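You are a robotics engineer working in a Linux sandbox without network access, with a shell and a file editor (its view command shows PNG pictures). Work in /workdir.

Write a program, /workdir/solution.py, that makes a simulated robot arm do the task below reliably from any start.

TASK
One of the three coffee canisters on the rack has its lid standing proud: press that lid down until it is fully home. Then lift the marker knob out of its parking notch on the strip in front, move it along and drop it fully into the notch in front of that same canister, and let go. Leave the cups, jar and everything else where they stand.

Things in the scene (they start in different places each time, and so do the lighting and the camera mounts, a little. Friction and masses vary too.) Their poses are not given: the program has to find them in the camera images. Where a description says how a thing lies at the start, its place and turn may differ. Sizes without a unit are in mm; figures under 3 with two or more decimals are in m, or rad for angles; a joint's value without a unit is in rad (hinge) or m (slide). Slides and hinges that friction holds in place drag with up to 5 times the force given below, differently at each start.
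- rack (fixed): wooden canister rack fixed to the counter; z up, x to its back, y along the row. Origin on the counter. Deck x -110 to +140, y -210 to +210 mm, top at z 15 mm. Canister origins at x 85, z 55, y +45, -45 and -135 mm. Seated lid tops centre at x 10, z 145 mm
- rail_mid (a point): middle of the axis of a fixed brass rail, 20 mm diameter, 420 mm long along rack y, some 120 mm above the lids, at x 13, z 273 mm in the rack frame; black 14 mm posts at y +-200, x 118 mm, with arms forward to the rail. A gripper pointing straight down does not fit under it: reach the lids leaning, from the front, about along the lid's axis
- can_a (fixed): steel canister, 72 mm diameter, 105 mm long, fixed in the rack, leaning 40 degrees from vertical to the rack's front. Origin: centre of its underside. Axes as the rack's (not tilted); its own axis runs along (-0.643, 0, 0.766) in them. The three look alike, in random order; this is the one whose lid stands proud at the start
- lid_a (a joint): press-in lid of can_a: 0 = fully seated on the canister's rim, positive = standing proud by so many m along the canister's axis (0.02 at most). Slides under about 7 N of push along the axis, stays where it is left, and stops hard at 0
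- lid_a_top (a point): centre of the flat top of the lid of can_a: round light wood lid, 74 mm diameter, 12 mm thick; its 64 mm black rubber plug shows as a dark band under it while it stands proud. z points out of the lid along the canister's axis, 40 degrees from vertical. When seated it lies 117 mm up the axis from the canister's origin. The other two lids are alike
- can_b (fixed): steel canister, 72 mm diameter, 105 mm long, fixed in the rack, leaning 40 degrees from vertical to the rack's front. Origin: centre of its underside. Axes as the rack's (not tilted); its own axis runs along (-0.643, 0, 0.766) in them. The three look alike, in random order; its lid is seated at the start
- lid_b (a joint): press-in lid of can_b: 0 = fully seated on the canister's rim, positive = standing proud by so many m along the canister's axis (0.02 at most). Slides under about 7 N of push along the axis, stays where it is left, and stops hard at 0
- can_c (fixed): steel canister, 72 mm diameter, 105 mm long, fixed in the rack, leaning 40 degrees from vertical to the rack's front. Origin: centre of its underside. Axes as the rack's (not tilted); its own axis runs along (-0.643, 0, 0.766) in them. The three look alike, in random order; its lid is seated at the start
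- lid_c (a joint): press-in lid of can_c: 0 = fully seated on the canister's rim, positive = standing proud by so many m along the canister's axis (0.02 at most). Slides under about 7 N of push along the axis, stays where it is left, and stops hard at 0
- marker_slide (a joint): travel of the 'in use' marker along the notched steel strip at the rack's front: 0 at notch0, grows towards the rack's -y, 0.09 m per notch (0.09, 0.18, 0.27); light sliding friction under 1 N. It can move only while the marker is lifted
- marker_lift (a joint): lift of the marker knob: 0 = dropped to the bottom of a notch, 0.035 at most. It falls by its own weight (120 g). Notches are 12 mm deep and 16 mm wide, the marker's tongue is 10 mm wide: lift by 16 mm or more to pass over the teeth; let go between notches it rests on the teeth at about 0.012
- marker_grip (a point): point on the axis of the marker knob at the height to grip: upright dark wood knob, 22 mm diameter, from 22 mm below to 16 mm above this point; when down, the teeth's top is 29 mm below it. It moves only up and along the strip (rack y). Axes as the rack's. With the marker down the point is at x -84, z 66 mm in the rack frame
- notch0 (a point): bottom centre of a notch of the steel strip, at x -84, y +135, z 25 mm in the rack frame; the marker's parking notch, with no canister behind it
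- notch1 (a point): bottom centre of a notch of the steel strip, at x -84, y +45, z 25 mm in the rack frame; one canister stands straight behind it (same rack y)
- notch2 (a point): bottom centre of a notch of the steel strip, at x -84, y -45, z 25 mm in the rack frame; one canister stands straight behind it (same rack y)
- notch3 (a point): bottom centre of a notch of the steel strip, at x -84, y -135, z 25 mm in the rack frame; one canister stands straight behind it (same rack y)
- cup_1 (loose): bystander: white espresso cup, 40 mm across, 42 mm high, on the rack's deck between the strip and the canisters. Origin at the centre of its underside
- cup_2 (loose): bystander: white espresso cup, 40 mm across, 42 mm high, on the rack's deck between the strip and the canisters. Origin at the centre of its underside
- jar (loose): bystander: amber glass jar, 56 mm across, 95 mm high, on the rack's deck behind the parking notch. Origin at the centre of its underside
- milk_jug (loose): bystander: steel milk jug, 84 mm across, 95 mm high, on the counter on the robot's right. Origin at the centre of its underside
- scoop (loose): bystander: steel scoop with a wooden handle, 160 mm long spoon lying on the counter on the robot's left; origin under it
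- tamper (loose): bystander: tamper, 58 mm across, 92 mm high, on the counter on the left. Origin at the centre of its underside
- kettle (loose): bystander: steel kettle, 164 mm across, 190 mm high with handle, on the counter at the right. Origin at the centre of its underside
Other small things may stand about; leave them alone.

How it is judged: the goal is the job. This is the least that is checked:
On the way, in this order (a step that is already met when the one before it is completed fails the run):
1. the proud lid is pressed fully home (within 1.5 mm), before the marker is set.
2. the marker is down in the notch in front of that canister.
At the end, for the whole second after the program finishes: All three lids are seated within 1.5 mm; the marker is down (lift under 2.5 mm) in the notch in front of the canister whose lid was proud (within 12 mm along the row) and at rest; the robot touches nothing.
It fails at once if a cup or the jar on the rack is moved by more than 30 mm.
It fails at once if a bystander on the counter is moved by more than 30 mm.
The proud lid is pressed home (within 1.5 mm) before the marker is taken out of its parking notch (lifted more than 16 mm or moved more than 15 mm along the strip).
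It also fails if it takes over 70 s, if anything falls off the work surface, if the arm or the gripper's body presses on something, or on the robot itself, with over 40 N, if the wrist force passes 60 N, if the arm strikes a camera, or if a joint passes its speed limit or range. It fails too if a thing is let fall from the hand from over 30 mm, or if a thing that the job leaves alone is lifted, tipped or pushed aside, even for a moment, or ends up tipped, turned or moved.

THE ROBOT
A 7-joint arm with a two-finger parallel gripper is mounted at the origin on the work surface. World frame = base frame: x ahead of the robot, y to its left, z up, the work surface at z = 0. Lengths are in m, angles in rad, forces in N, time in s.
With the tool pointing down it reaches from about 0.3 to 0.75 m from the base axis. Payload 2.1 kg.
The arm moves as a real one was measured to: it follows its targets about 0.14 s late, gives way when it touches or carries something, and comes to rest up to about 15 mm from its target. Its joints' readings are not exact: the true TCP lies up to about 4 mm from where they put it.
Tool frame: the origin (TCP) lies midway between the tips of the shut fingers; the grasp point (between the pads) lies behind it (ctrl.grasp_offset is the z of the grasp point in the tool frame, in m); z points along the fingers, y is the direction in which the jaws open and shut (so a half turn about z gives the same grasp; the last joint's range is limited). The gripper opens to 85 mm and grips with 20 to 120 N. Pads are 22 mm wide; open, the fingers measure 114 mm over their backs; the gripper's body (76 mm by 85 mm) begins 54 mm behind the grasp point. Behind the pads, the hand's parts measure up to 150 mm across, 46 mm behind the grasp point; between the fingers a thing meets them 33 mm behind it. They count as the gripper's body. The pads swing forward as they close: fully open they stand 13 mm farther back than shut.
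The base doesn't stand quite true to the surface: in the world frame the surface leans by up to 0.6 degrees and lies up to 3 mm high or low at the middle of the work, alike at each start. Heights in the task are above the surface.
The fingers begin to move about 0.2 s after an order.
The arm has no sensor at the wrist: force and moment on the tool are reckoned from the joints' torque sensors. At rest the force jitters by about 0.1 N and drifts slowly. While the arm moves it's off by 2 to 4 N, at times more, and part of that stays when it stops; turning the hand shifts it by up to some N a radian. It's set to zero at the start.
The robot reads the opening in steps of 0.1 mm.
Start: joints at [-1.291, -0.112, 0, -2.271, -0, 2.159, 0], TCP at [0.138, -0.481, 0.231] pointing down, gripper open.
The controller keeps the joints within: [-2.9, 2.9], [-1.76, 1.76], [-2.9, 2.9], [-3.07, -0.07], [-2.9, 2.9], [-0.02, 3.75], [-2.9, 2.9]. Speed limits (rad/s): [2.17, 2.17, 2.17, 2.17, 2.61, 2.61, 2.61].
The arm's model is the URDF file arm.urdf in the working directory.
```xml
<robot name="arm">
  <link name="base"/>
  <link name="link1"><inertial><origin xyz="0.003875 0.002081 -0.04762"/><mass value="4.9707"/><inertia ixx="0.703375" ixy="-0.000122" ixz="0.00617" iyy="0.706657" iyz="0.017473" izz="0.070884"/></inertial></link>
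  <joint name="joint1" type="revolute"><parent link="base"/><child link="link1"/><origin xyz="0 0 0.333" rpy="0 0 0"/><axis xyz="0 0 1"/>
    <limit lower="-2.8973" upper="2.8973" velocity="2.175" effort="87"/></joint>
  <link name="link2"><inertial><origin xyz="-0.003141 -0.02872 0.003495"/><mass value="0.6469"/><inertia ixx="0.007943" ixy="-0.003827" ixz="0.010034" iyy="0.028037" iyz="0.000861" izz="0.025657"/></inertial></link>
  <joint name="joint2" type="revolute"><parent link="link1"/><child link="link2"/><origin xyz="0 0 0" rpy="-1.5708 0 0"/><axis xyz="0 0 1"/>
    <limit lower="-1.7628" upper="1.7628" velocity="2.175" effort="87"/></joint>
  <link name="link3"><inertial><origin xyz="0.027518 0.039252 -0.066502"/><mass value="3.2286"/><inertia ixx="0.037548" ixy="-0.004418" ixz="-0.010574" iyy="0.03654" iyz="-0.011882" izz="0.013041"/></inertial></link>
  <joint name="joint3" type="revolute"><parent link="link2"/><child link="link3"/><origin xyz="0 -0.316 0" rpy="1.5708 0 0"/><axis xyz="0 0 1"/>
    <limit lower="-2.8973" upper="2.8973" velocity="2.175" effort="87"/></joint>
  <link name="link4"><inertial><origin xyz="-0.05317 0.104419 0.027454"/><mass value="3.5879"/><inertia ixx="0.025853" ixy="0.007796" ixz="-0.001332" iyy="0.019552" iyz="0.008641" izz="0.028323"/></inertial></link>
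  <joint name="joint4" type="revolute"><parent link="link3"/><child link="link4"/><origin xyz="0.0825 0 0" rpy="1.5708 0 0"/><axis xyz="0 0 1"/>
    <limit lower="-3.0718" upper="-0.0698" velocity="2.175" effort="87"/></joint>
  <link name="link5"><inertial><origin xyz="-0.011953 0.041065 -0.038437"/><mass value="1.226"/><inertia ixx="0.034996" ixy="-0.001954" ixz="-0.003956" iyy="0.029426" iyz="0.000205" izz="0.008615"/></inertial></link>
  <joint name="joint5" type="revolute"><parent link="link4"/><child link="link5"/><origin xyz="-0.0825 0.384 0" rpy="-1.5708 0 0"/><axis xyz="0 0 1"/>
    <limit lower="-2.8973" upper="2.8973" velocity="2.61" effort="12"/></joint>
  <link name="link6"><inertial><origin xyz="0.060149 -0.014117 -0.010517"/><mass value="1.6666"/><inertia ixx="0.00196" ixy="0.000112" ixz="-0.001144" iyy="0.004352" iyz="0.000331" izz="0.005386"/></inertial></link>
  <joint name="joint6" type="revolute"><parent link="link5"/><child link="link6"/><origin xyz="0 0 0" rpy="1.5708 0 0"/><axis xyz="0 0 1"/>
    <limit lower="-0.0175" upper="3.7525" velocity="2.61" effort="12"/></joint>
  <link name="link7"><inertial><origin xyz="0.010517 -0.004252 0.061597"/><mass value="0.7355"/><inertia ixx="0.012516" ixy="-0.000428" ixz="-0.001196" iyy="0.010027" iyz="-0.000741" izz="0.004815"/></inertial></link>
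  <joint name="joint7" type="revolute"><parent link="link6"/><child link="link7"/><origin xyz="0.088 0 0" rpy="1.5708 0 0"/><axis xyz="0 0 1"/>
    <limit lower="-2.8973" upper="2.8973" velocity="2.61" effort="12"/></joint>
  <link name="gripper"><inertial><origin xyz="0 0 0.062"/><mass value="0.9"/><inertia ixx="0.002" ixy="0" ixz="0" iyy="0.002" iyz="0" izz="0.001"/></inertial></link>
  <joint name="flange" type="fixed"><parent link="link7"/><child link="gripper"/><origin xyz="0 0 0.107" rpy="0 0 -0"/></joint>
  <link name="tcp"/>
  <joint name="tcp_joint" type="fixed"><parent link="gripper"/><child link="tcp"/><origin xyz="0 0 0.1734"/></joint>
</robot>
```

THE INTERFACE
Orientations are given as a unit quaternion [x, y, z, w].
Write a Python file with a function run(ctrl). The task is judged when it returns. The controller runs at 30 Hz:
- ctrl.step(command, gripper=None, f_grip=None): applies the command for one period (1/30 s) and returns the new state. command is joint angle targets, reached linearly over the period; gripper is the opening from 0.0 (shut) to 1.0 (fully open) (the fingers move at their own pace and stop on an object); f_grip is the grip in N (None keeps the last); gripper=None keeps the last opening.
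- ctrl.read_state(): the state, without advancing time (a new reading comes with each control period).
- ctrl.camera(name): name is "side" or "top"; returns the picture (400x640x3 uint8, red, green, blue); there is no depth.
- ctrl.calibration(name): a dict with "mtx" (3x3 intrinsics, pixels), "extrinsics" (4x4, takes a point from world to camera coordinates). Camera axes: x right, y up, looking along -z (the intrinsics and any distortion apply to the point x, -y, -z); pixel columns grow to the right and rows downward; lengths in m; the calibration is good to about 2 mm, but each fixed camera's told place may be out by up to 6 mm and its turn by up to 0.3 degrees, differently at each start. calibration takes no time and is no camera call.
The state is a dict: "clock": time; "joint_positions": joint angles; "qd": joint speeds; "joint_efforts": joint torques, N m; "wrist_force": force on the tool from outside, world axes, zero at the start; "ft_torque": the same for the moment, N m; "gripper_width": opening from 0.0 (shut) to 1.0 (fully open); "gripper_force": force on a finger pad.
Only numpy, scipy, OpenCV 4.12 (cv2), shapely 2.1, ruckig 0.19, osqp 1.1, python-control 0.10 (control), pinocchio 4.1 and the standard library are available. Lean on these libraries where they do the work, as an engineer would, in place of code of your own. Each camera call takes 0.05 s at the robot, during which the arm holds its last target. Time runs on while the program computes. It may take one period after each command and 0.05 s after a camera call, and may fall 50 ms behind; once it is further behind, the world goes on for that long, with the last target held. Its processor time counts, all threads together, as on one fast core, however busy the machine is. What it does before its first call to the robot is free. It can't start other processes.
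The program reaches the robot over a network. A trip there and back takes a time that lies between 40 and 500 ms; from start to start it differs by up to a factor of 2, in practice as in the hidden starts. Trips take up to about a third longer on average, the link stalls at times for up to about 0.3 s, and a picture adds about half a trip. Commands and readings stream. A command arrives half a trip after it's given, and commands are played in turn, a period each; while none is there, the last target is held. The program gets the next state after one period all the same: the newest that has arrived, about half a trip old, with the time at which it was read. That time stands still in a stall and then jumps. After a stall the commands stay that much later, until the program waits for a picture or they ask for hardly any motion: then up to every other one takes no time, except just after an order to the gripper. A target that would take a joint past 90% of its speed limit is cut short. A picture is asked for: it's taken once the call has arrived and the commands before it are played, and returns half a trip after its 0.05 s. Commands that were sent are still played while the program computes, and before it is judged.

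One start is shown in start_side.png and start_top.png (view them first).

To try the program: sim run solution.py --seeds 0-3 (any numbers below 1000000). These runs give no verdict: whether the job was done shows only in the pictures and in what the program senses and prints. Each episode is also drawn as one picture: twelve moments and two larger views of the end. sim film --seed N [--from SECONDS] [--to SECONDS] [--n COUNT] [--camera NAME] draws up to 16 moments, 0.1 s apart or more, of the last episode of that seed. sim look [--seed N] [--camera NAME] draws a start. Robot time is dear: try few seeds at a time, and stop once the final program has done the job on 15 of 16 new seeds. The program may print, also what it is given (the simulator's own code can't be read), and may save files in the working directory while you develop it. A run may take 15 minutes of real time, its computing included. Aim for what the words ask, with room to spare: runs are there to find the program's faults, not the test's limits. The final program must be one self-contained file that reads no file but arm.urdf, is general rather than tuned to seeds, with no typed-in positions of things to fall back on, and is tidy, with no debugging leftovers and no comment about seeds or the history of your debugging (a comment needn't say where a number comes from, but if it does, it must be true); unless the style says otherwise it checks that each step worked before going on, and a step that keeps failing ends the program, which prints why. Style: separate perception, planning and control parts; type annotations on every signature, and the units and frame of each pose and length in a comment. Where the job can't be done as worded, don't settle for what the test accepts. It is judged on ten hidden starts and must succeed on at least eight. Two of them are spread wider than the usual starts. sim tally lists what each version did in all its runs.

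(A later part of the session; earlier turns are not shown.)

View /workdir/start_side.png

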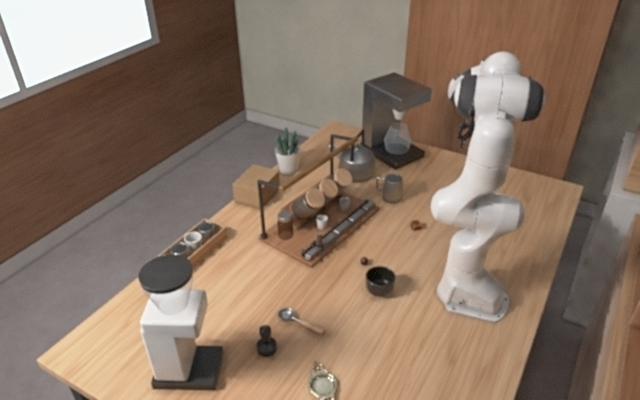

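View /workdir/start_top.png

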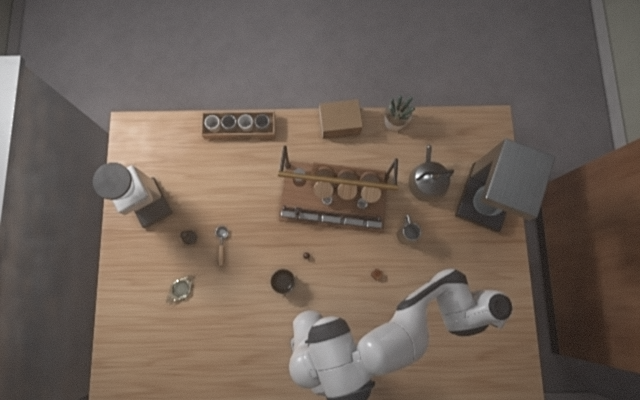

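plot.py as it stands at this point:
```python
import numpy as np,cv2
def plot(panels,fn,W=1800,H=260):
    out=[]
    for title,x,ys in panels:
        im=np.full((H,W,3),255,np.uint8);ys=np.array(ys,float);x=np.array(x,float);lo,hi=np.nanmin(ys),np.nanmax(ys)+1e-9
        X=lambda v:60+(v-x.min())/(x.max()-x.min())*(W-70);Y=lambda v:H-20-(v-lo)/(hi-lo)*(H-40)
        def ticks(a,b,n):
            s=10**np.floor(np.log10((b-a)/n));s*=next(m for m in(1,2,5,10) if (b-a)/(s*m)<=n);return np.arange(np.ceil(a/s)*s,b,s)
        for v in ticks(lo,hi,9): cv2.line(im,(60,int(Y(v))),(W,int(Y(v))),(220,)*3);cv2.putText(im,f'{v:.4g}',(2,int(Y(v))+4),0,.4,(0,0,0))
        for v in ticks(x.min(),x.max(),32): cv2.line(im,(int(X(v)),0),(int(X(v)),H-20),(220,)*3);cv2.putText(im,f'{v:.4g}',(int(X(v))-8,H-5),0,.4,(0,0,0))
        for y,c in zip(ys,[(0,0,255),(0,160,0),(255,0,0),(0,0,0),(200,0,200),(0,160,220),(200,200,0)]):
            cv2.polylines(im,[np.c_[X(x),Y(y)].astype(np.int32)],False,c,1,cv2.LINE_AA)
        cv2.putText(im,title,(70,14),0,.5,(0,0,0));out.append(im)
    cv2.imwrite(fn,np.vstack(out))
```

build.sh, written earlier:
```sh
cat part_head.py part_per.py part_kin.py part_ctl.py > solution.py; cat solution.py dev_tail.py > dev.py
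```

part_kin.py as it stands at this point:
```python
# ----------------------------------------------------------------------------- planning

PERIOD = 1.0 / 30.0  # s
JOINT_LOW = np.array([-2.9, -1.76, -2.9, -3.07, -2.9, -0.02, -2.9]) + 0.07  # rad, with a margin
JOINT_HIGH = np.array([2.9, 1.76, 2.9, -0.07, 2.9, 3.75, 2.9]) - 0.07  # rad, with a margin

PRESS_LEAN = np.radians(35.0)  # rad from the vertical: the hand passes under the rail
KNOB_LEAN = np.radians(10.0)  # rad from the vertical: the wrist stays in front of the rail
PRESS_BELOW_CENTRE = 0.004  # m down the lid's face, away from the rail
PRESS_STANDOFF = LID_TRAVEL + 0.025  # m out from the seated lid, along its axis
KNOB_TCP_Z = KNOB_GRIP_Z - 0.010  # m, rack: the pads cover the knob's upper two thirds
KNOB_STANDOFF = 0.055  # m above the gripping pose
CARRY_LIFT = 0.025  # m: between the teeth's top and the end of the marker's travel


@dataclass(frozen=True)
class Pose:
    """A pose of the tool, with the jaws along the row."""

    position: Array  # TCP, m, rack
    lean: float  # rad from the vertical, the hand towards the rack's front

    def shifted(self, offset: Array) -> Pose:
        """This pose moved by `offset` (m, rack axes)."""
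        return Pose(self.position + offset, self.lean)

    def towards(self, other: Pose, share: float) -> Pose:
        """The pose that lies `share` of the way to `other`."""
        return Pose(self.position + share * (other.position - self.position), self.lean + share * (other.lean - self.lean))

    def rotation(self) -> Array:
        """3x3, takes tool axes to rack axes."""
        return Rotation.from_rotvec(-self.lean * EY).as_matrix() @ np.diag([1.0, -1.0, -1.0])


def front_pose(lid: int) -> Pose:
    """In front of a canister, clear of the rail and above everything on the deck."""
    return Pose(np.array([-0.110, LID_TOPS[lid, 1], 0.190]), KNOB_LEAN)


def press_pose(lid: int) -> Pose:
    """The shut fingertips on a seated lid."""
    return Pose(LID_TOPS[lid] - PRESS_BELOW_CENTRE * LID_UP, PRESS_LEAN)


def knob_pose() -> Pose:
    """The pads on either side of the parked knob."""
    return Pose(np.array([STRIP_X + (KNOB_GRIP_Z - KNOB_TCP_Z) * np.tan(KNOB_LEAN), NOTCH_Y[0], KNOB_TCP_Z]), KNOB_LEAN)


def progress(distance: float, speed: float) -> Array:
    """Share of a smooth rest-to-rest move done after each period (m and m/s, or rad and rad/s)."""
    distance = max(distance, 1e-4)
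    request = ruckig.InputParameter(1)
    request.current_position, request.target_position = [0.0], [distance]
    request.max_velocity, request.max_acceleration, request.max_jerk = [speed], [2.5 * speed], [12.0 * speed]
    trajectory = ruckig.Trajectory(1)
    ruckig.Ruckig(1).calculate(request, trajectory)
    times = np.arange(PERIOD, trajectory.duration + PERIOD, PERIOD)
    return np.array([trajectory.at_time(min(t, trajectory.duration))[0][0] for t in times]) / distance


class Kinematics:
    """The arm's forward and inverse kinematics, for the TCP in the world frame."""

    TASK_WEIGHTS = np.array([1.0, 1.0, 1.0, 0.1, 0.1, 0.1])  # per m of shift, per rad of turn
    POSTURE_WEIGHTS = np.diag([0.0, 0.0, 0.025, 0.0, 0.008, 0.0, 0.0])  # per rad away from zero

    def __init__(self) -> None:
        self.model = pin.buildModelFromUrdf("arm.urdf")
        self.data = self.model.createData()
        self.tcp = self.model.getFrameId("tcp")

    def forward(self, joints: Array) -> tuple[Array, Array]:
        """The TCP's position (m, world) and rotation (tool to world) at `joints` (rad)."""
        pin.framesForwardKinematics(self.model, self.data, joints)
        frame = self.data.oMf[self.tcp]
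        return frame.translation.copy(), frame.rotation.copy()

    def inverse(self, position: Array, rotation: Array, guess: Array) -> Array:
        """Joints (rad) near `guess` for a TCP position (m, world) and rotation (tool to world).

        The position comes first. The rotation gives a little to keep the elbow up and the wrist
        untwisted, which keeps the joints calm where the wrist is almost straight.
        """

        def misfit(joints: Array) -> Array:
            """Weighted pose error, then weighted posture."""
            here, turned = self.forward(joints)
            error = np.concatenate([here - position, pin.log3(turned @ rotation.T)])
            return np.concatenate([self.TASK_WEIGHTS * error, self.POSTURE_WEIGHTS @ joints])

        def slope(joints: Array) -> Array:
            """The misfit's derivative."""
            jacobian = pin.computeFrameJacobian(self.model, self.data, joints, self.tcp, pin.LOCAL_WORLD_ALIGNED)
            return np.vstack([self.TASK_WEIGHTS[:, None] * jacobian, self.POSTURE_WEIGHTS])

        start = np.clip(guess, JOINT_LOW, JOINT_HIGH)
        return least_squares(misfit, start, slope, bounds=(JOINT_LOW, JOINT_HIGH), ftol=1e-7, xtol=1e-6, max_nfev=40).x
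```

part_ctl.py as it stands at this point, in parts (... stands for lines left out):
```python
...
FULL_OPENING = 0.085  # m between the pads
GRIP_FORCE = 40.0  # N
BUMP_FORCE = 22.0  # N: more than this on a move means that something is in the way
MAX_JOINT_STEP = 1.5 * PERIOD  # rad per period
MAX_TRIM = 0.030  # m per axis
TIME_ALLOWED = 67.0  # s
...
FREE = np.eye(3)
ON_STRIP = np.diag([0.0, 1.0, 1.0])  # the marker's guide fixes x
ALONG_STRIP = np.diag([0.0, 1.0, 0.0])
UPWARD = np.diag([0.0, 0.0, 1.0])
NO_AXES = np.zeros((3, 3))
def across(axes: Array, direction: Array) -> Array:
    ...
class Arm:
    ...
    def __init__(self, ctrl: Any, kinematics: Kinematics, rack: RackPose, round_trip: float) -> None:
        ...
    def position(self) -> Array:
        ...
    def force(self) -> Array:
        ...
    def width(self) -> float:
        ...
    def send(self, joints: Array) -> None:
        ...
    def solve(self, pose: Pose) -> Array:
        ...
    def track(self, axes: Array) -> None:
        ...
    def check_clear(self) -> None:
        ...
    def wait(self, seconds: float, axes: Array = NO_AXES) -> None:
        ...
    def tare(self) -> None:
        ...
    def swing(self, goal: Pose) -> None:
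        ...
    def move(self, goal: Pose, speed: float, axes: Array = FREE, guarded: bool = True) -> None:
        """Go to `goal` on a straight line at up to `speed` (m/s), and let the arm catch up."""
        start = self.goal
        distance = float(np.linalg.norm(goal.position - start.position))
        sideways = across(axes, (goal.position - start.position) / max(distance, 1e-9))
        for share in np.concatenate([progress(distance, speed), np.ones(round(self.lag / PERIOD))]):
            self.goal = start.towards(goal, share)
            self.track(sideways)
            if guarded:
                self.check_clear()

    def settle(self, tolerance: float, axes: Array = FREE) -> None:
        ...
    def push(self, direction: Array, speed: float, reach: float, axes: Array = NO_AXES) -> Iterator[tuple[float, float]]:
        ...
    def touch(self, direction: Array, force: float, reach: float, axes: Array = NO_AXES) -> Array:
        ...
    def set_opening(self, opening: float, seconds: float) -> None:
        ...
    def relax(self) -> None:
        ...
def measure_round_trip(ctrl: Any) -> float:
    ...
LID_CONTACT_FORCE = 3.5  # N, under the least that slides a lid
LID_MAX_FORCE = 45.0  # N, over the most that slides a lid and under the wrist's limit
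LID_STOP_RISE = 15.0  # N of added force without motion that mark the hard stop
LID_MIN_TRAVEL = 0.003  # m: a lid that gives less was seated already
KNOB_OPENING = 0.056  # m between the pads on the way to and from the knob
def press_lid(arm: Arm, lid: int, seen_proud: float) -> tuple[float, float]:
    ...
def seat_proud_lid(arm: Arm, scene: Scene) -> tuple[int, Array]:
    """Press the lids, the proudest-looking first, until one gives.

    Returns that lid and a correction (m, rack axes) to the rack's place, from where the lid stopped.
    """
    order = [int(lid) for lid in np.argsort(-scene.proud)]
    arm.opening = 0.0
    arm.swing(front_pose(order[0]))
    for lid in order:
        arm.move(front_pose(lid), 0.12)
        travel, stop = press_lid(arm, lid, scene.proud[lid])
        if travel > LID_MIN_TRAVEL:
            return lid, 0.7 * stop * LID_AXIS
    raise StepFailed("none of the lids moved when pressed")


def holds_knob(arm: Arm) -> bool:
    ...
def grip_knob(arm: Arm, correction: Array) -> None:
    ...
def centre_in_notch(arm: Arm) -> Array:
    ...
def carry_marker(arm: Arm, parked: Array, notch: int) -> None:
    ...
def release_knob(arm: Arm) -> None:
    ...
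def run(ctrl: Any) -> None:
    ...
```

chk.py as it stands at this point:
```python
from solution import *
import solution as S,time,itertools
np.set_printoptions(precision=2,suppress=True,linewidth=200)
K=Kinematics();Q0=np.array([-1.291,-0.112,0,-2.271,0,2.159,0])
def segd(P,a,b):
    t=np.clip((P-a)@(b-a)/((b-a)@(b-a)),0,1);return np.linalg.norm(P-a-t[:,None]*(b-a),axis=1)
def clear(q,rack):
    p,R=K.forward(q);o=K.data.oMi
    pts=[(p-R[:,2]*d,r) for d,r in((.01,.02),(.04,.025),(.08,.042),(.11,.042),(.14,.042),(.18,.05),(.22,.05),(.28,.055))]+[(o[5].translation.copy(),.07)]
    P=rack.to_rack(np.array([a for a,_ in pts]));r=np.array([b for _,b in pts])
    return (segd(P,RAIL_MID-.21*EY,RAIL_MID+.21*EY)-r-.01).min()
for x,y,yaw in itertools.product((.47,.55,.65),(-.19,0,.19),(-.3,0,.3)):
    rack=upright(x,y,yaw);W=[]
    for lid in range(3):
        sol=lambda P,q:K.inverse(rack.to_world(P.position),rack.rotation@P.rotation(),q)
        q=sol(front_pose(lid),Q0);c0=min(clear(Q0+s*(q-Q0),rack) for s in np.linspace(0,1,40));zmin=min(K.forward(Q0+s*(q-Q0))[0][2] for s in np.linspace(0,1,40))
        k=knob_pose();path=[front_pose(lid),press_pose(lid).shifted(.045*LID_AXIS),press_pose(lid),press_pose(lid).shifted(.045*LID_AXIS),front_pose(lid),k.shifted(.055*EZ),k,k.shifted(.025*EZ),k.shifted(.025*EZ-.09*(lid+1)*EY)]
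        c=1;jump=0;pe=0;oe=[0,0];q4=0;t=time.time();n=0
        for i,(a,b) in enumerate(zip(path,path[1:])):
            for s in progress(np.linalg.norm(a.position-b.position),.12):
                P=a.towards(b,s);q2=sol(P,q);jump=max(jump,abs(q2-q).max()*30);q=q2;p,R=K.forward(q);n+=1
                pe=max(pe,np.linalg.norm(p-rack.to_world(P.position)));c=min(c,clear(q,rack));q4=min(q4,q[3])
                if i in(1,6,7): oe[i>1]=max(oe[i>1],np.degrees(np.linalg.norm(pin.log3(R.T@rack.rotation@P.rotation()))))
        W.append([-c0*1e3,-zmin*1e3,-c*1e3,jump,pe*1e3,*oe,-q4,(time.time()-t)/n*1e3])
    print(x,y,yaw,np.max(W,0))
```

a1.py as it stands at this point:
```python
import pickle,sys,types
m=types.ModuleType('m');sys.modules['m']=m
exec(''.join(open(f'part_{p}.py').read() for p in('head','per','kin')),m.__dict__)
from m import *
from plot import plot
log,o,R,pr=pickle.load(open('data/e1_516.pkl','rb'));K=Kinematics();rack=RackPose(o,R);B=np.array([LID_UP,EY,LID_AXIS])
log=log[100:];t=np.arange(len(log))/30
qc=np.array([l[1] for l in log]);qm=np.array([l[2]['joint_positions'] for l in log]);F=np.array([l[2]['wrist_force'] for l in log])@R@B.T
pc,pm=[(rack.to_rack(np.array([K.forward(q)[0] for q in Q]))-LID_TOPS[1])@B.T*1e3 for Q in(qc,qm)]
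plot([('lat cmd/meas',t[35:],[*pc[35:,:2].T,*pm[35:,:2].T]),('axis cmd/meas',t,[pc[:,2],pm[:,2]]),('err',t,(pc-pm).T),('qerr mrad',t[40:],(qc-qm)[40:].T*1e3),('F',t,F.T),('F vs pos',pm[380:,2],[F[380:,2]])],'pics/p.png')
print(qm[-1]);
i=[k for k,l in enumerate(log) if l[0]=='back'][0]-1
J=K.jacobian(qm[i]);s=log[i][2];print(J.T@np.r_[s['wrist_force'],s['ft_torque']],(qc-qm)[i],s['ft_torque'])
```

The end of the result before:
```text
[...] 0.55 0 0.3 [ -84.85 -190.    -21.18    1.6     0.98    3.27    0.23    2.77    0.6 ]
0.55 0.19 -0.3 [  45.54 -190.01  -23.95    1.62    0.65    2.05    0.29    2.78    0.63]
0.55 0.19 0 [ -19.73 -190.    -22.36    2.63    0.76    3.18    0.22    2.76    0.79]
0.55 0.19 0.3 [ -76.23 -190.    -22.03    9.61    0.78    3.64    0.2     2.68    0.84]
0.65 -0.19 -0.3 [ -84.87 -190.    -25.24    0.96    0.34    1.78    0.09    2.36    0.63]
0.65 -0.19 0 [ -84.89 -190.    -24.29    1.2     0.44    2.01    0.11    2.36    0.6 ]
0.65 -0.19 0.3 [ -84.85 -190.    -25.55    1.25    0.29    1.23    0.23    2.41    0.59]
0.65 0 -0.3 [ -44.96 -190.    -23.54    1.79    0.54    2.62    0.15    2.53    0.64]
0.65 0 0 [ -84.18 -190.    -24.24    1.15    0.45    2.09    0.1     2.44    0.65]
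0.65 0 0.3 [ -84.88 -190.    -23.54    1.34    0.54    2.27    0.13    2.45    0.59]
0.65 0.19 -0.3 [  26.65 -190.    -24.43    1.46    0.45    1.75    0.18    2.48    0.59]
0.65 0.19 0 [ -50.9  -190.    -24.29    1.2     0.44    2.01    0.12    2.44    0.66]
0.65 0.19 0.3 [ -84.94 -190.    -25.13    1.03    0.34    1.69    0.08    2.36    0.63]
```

```bash
cd /workdir; python3 - <<'E'
s=open('part_kin.py').read()
s=s.replace('''def press_pose(''','''def entry_pose() -> Pose:
    """In front of the rack's end that faces the arm's start, so that the swing there misses the rail."""
    return Pose(np.array([-0.120, -POST_Y, 0.220]), KNOB_LEAN)


def press_pose(''')
s=s.replace('''    def rotation(self)''','''    def distance(self, other: Pose) -> float:
        """The length of the move to `other` (m), a change of lean counted by how far it takes the wrist."""
        return max(float(np.linalg.norm(other.position - self.position)), 0.3 * abs(other.lean - self.lean))

    def rotation(self)''')
s=s.replace('''0.025, 0.0, 0.008, 0.0, 0.0])  # per rad away from zero
''','''0.025, 0.0, 0.012, 0.0, 0.0])  # per rad away from zero
    DAMPING = np.diag([0.0, 0.0, 0.05, 0.0, 0.04, 0.0, 0.0])  # per rad away from the guess
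''')
s=s.replace('''"""Weighted pose error, then weighted posture."""''','''"""The weighted pose error, posture and change from the guess."""''')
s=s.replace("self.POSTURE_WEIGHTS @ joints])","self.POSTURE_WEIGHTS @ joints, self.DAMPING @ (joints - guess)])")
s=s.replace("* jacobian, self.POSTURE_WEIGHTS])","* jacobian, self.POSTURE_WEIGHTS, self.DAMPING])")
open('part_kin.py','w').write(s)
s=open('part_ctl.py').read()
s=s.replace("arm.swing(front_pose(order[0]))","arm.swing(entry_pose())")
s=s.replace('''        distance = float(np.linalg.norm(goal.position - start.position))
        sideways = across(axes, (goal.position - start.position) / max(distance, 1e-9))
        for share in np.concatenate([progress(distance, speed),''','''        path = goal.position - start.position
        sideways = across(axes, path / max(np.linalg.norm(path), 1e-9))
        for share in np.concatenate([progress(start.distance(goal), speed),''')
open('part_ctl.py','w').write(s)
s=open('chk.py').read()
s=s.replace("q=sol(front_pose(lid),Q0)","q=sol(entry_pose(),Q0)").replace("path=[front","path=[entry_pose(),front").replace("progress(np.linalg.norm(a.position-b.position),.12)","progress(a.distance(b),.12 if i not in(2,6,7,8) else .05)").replace("i in(1,6,7): oe[i>1]=max(oe[i>1]","i in(2,7,8): oe[i>2]=max(oe[i>2]")
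open('chk.py','w').write(s)
E
sh build.sh; echo "swingclear zmin clear qd poserr oerr_lid oerr_knob q4 ms"; OMP_NUM_THREADS=1 python3 chk.py
```

```text
swingclear zmin clear qd poserr oerr_lid oerr_knob q4 ms
0.47 -0.19 -0.3 [ -95.98 -220.05  -18.03    1.01    1.42    5.26    0.55    2.92    0.68]
0.47 -0.19 0 [ -94.96 -220.08  -15.04    1.01    2.24    6.61    0.64    2.9     0.65]
0.47 -0.19 0.3 [ -94.58 -220.07  -22.43    0.96    1.01    2.99    1.2     2.96    0.64]
0.47 0 -0.3 [ -90.29 -220.    -18.17    1.33    4.45    6.22    0.88    3.      0.68]
0.47 0 0 [ -96.26 -220.04  -14.39    0.79    2.45    7.51    0.85    3.      0.63]
0.47 0 0.3 [ -95.15 -220.09  -18.17    1.33    2.28    5.34    0.68    3.      0.63]
0.47 0.19 -0.3 [ -63.32 -220.01  -18.03    0.9     2.24    5.04    0.73    3.      0.65]
0.47 0.19 0 [ -91.4  -220.    -15.04    1.01    2.24    6.61    0.68    3.      0.66]
0.47 0.19 0.3 [ -96.59 -220.03  -26.66    0.89    1.23    5.6     0.73    2.92    0.66]
0.55 -0.19 -0.3 [ -96.29 -220.03  -18.94    0.9     1.08    4.74    0.33    2.68    0.57]
0.55 -0.19 0 [ -95.32 -220.05  -17.54    0.98    1.35    5.34    0.43    2.66    0.63]
0.55 -0.19 0.3 [ -94.95 -220.05  -22.18    0.93    0.81    2.96    0.91    2.73    0.64]
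0.55 0 -0.3 [ -94.2  -220.    -17.87    1.03    1.66    7.4     0.55    2.85    0.67]
0.55 0 0 [ -96.36 -220.04  -17.33    0.87    1.39    5.67    0.48    2.77    0.63]
0.55 0 0.3 [ -95.3  -220.06  -17.88    1.03    1.66    7.4     0.49    2.79    0.63]
0.55 0.19 -0.3 [ -72.66 -220.02  -19.42    1.02    1.33    4.23    0.61    2.8     0.62]
0.55 0.19 0 [ -95.59 -220.    -17.54    0.98    1.35    5.34    0.45    2.77    0.63]
0.55 0.19 0.3 [ -96.52 -220.03  -20.62    0.72    1.08    5.58    0.39    2.68    0.64]
0.65 -0.19 -0.3 [ -96.65 -220.01  -25.16    0.63    0.48    2.65    0.17    2.36    0.61]
0.65 -0.19 0 [ -95.85 -220.03  -22.68    0.76    0.64    3.39    0.23    2.36    0.63]
0.65 -0.19 0.3 [ -95.51 -220.02  -22.77    0.84    0.57    2.54    0.47    2.41    0.62]
0.65 0 -0.3 [ -97.14 -220.    -21.2     0.84    0.81    4.13    0.29    2.54    0.64]
0.65 0 0 [ -96.55 -220.02  -23.48    0.64    0.63    3.38    0.2     2.45    0.62]
0.65 0 0.3 [ -95.7  -220.03  -21.2     0.84    0.81    4.13    0.28    2.45    0.62]
0.65 0.19 -0.3 [ -83.67 -220.03  -20.7     0.96    0.85    3.52    0.38    2.52    0.6 ]
0.65 0.19 0 [ -97.14 -220.    -22.68    0.76    0.64    3.39    0.24    2.44    0.61]
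0.65 0.19 0.3 [ -96.56 -220.02  -24.43    0.63    0.5     2.68    0.16    2.36    0.6 ]
```

```bash
cd /workdir; sed -i 's/PRESS_BELOW_CENTRE = 0.004/PRESS_BELOW_CENTRE = 0.007/' part_kin.py; sh build.sh; sim run dev.py --seeds 0-1
cat > a2.py <<'E'
import pickle,sys,numpy as np
from plot import plot
log,o,R=pickle.load(open(sys.argv[1],'rb'));a=float(sys.argv[2]);b=float(sys.argv[3]) if len(sys.argv)>3 else 99
log=[l for l in log if a<l[0]<b];t,g,p,tr,F,w,qc,qm,gf=[np.array(x) for x in zip(*log)]
plot([('x goal,meas',t,[g[:,0]*1e3,p[:,0]*1e3]),('y err, y mod 90',t,[np.clip((g-p)[:,1]*1e3,-15,15),np.clip((p[:,1]*1e3)%90-45,-15,15)]),('z',t,[np.minimum(g[:,2]*1e3,200),np.minimum(p[:,2]*1e3,200)]),('trim',t,tr.T*1e3),('F',t,F.T),('w,gf',t,[w*1e3,gf])],'pics/p.png')
E
```

```text
seed 0: ran (46.77 s, 1.66 s of it while the program computed)
  peaks (forces smoothed over 0.04 s; joint_speed as a share of its limit): {'wrist_N': 30.7, 'joint_speed': 0.38}
  printed:
    rack at [ 0.517 -0.036 -0.001] m, lids out by [-1.5 12.5 -0.9] mm
    lid 2: moved 14.0 mm, stopped at 26 N, -0.1 mm from the seat as seen
    parking notch: 3.7 mm of play, -3.6 mm from where it was seen
    notch 2: the marker came down +0.7 mm from its parked height
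    done: lid 2 is home and the marker is in notch 2
    data/L_517_-36.pkl lag 0.25
seed 1: ran (45.79 s, 1.71 s of it while the program computed)
  peaks (forces smoothed over 0.04 s; joint_speed as a share of its limit): {'wrist_N': 29.52, 'joint_speed': 0.38}
  printed:
    rack at [ 0.513  0.135 -0.   ] m, lids out by [12.9 -1.4  1. ] mm
    lid 1: moved 11.7 mm, stopped at 26 N, -2.7 mm from the seat as seen
    parking notch: 3.7 mm of play, -8.7 mm from where it was seen
    notch 1: the marker came down +0.5 mm from its parked height
    done: lid 1 is home and the marker is in notch 1
    data/L_513_135.pkl lag 0.26
seed 0 drawn, picture: /workdir/pics/film_19_0.png
seed 1 drawn, picture: /workdir/pics/film_19_1.png
2 run
```

```bash
cd /workdir; python3 a2.py data/L_513_135.pkl 7
```

View /workdir/pics/p.png

View /workdir/pics/film_19_0.png

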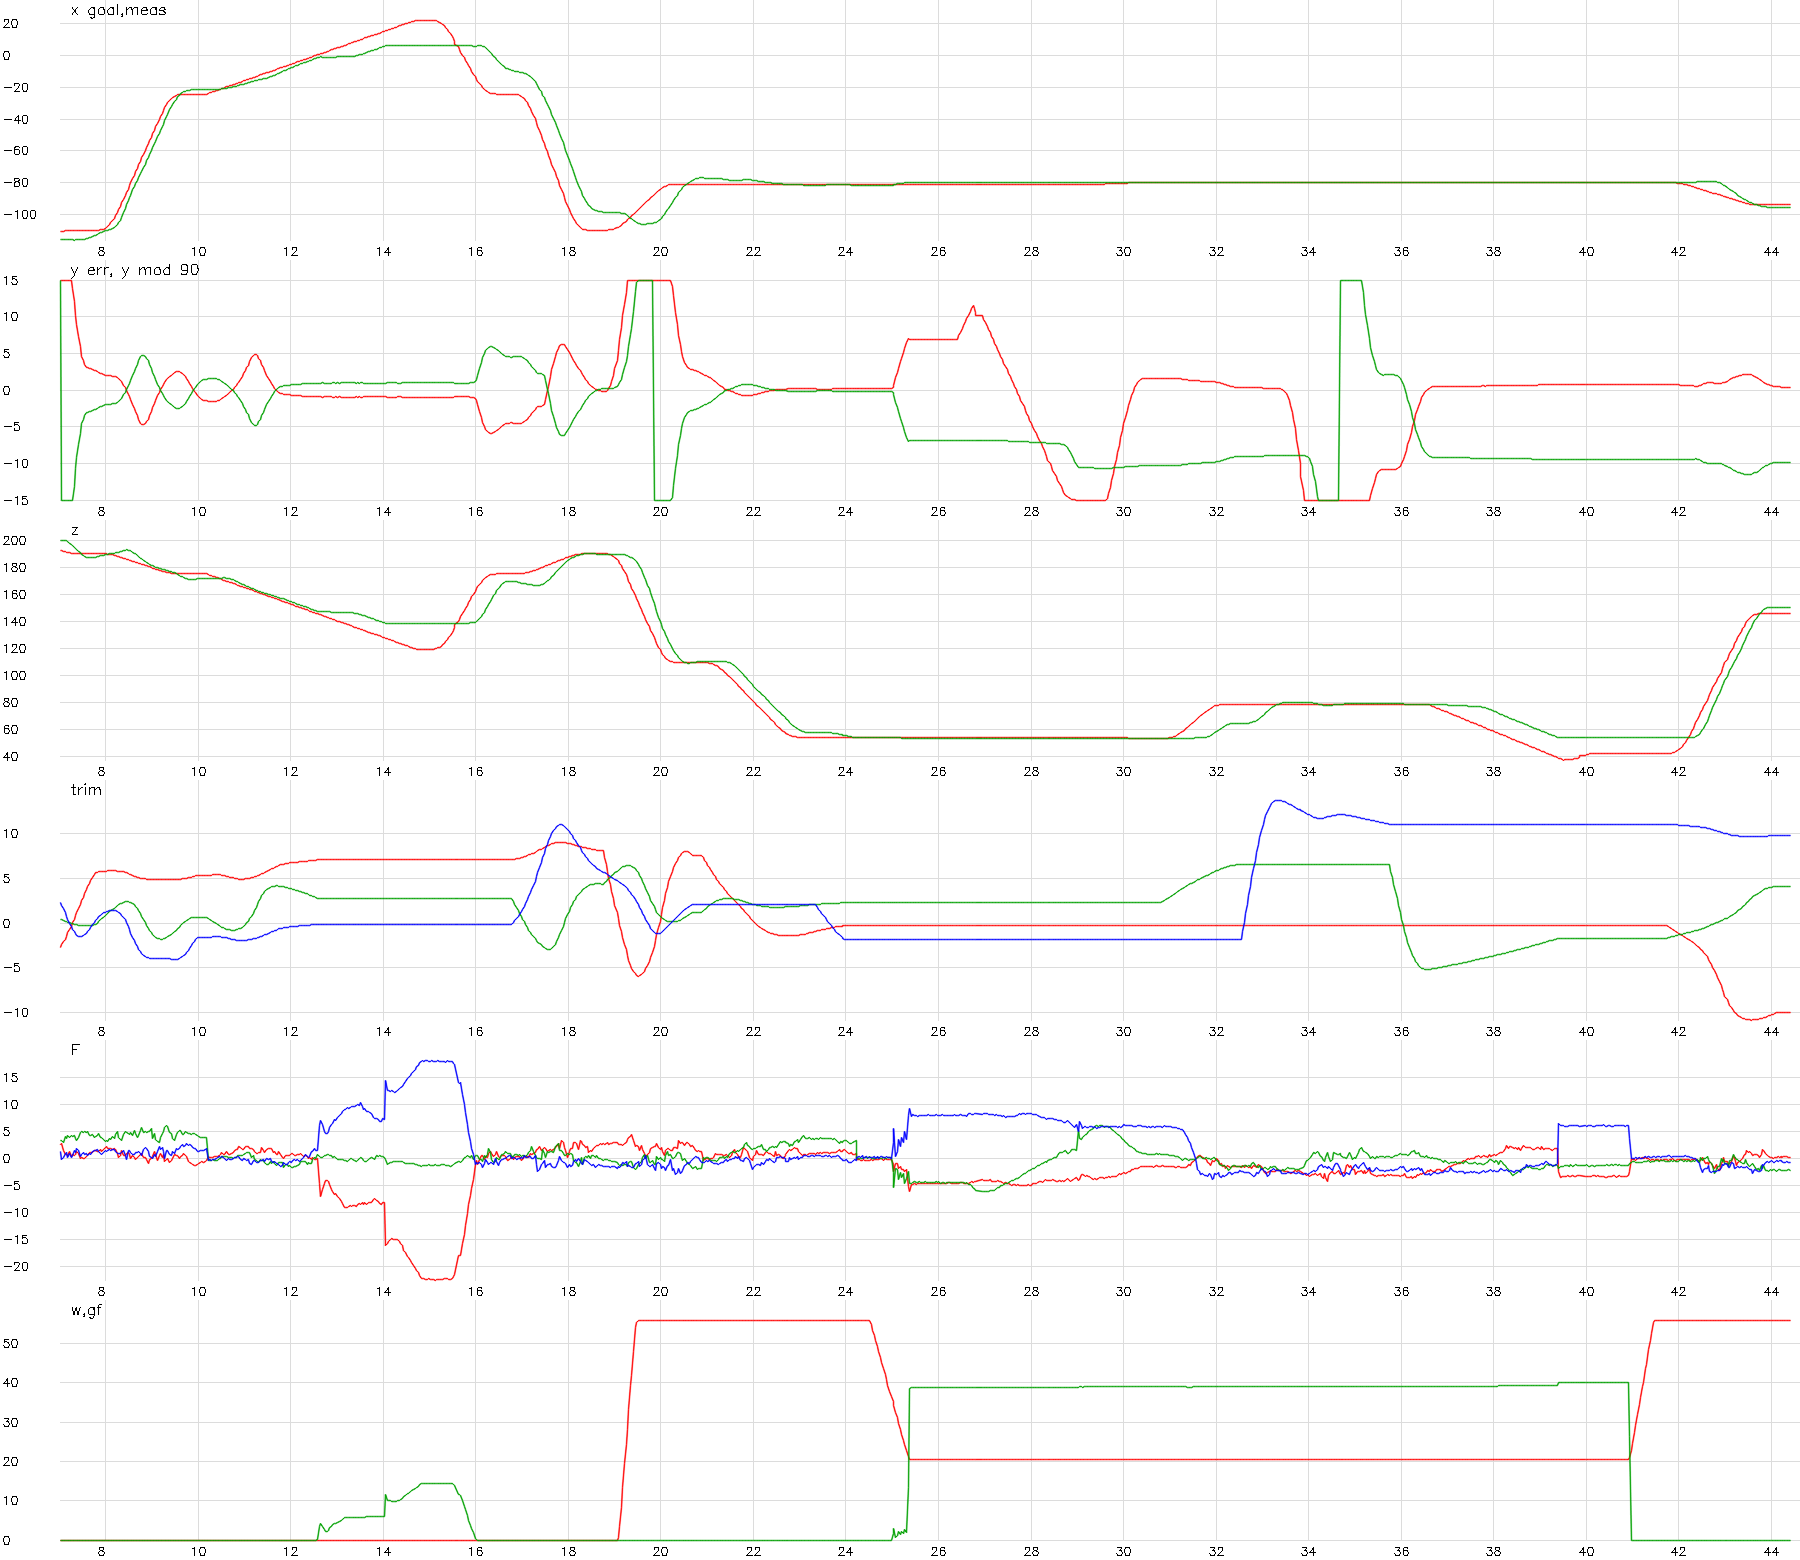

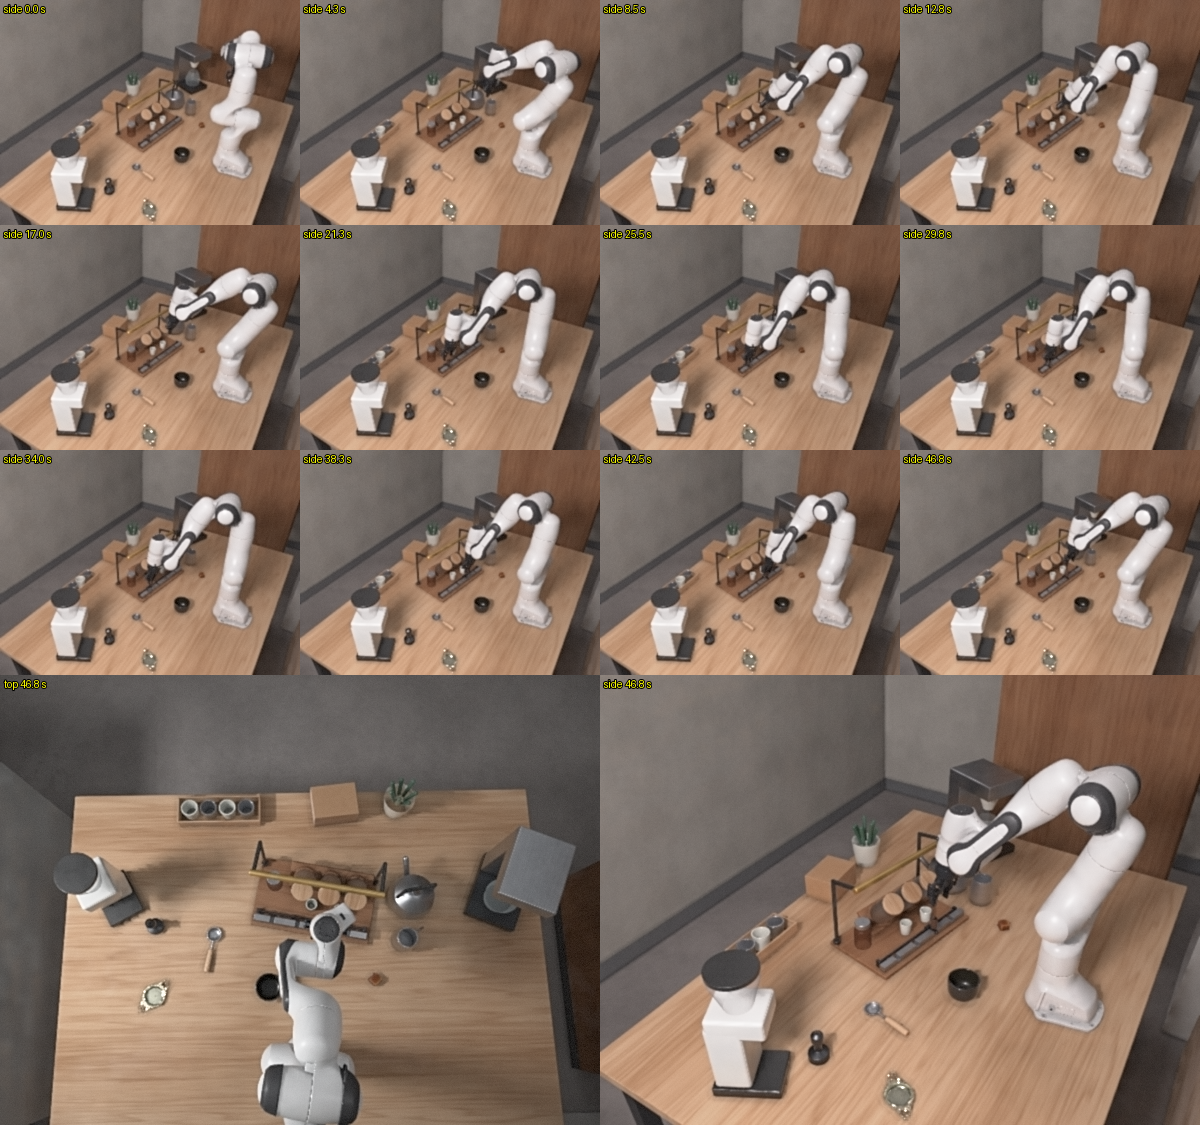

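```bash
cd /workdir; cat > dev_probe.py <<'E'
_rel=release_knob;_cm=carry_marker;_P=[]
def carry_marker(arm,parked,notch):
    _P[:]=[parked[1]+NOTCH_Y[notch]-NOTCH_Y[0]];_cm(arm,parked,notch)
def release_knob(arm):
    y0=arm.position[1];l,r=(arm.touch(s*EY,5.,.045)[1] for s in(1,-1))
    print('DEST landed,left,right vs aim',np.round((np.array([y0,l,r])-_P[0])*1e3,1))
    arm.move(arm.goal.shifted(.008*EY),.03,NO_AXES);_rel(arm)
    arm.move(Pose(np.array([-.12,arm.goal.position[1],.22]),KNOB_LEAN),.15);arm.move(Pose(np.array([-.15,-.42,.25]),KNOB_LEAN),.2)
    V=take_views(arm.ctrl);o=arm.rack.origin;s=fit_rack(V,np.array([o[0],o[1],np.arctan2(arm.rack.rotation[1,0],arm.rack.rotation[0,0])]));print('after',s.proud*1e3)
    row=[]
    for v in V:
        c=v.project(s.rack.to_world(np.array([-.02,0,.1]))).astype(int)-[70,55]
        row.append(cv2.resize(v.image[c[1]:c[1]+110,c[0]:c[0]+140].astype(np.uint8),None,fx=5,fy=5,interpolation=cv2.INTER_CUBIC)[...,::-1])
    cv2.imwrite('pics/after_%d.png'%(o[0]*1e3),np.hstack(row))
E
cat dev.py dev_probe.py > dev2.py; sim run dev2.py --seeds 2-3; python3 -c "
import cv2,glob,numpy as np;cv2.imwrite('pics/p.png',np.vstack([cv2.imread(f) for f in sorted(glob.glob('pics/after_*'))]))"
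```

View /workdir/pics/p.png

```text
seed 2: ran (57.66 s, 1.92 s of it while the program computed)
  peaks (forces smoothed over 0.04 s; joint_speed as a share of its limit): {'wrist_N': 31.02, 'joint_speed': 0.58}
  printed:
    rack at [ 0.57   0.077 -0.   ] m, lids out by [-1.1  9.7  1.8] mm
    lid 2: moved 10.6 mm, stopped at 29 N, +5.0 mm from the seat as seen
    parking notch: 3.9 mm of play, -7.3 mm from where it was seen
    notch 2: the marker came down +0.6 mm from its parked height
    DEST landed,left,right vs aim [ 0.5  5.2 -1.5]
    after [-1.07796125 -0.18449583  2.27554439]
    done: lid 2 is home and the marker is in notch 2
    data/L_570_77.pkl lag 0.25
seed 3: ran (60.04 s, 1.97 s of it while the program computed)
  peaks (forces smoothed over 0.04 s; joint_speed as a share of its limit): {'wrist_N': 31.25, 'joint_speed': 0.35}
  printed:
    rack at [ 0.553 -0.12   0.001] m, lids out by [-2.  -0.  12.9] mm
    lid 3: moved 14.5 mm, stopped at 28 N, -1.0 mm from the seat as seen
    parking notch: 3.6 mm of play, +3.8 mm from where it was seen
    notch 3: the marker came down +0.8 mm from its parked height
    DEST landed,left,right vs aim [-0.7  6.  -0.8]
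    after [-1.71773653 -0.10228458  0.28073114]
    done: lid 3 is home and the marker is in notch 3
    data/L_553_-120.pkl lag 0.26
seed 2 drawn, picture: /workdir/pics/film_21_2.png
seed 3 drawn, picture: /workdir/pics/film_21_3.png
2 run
```

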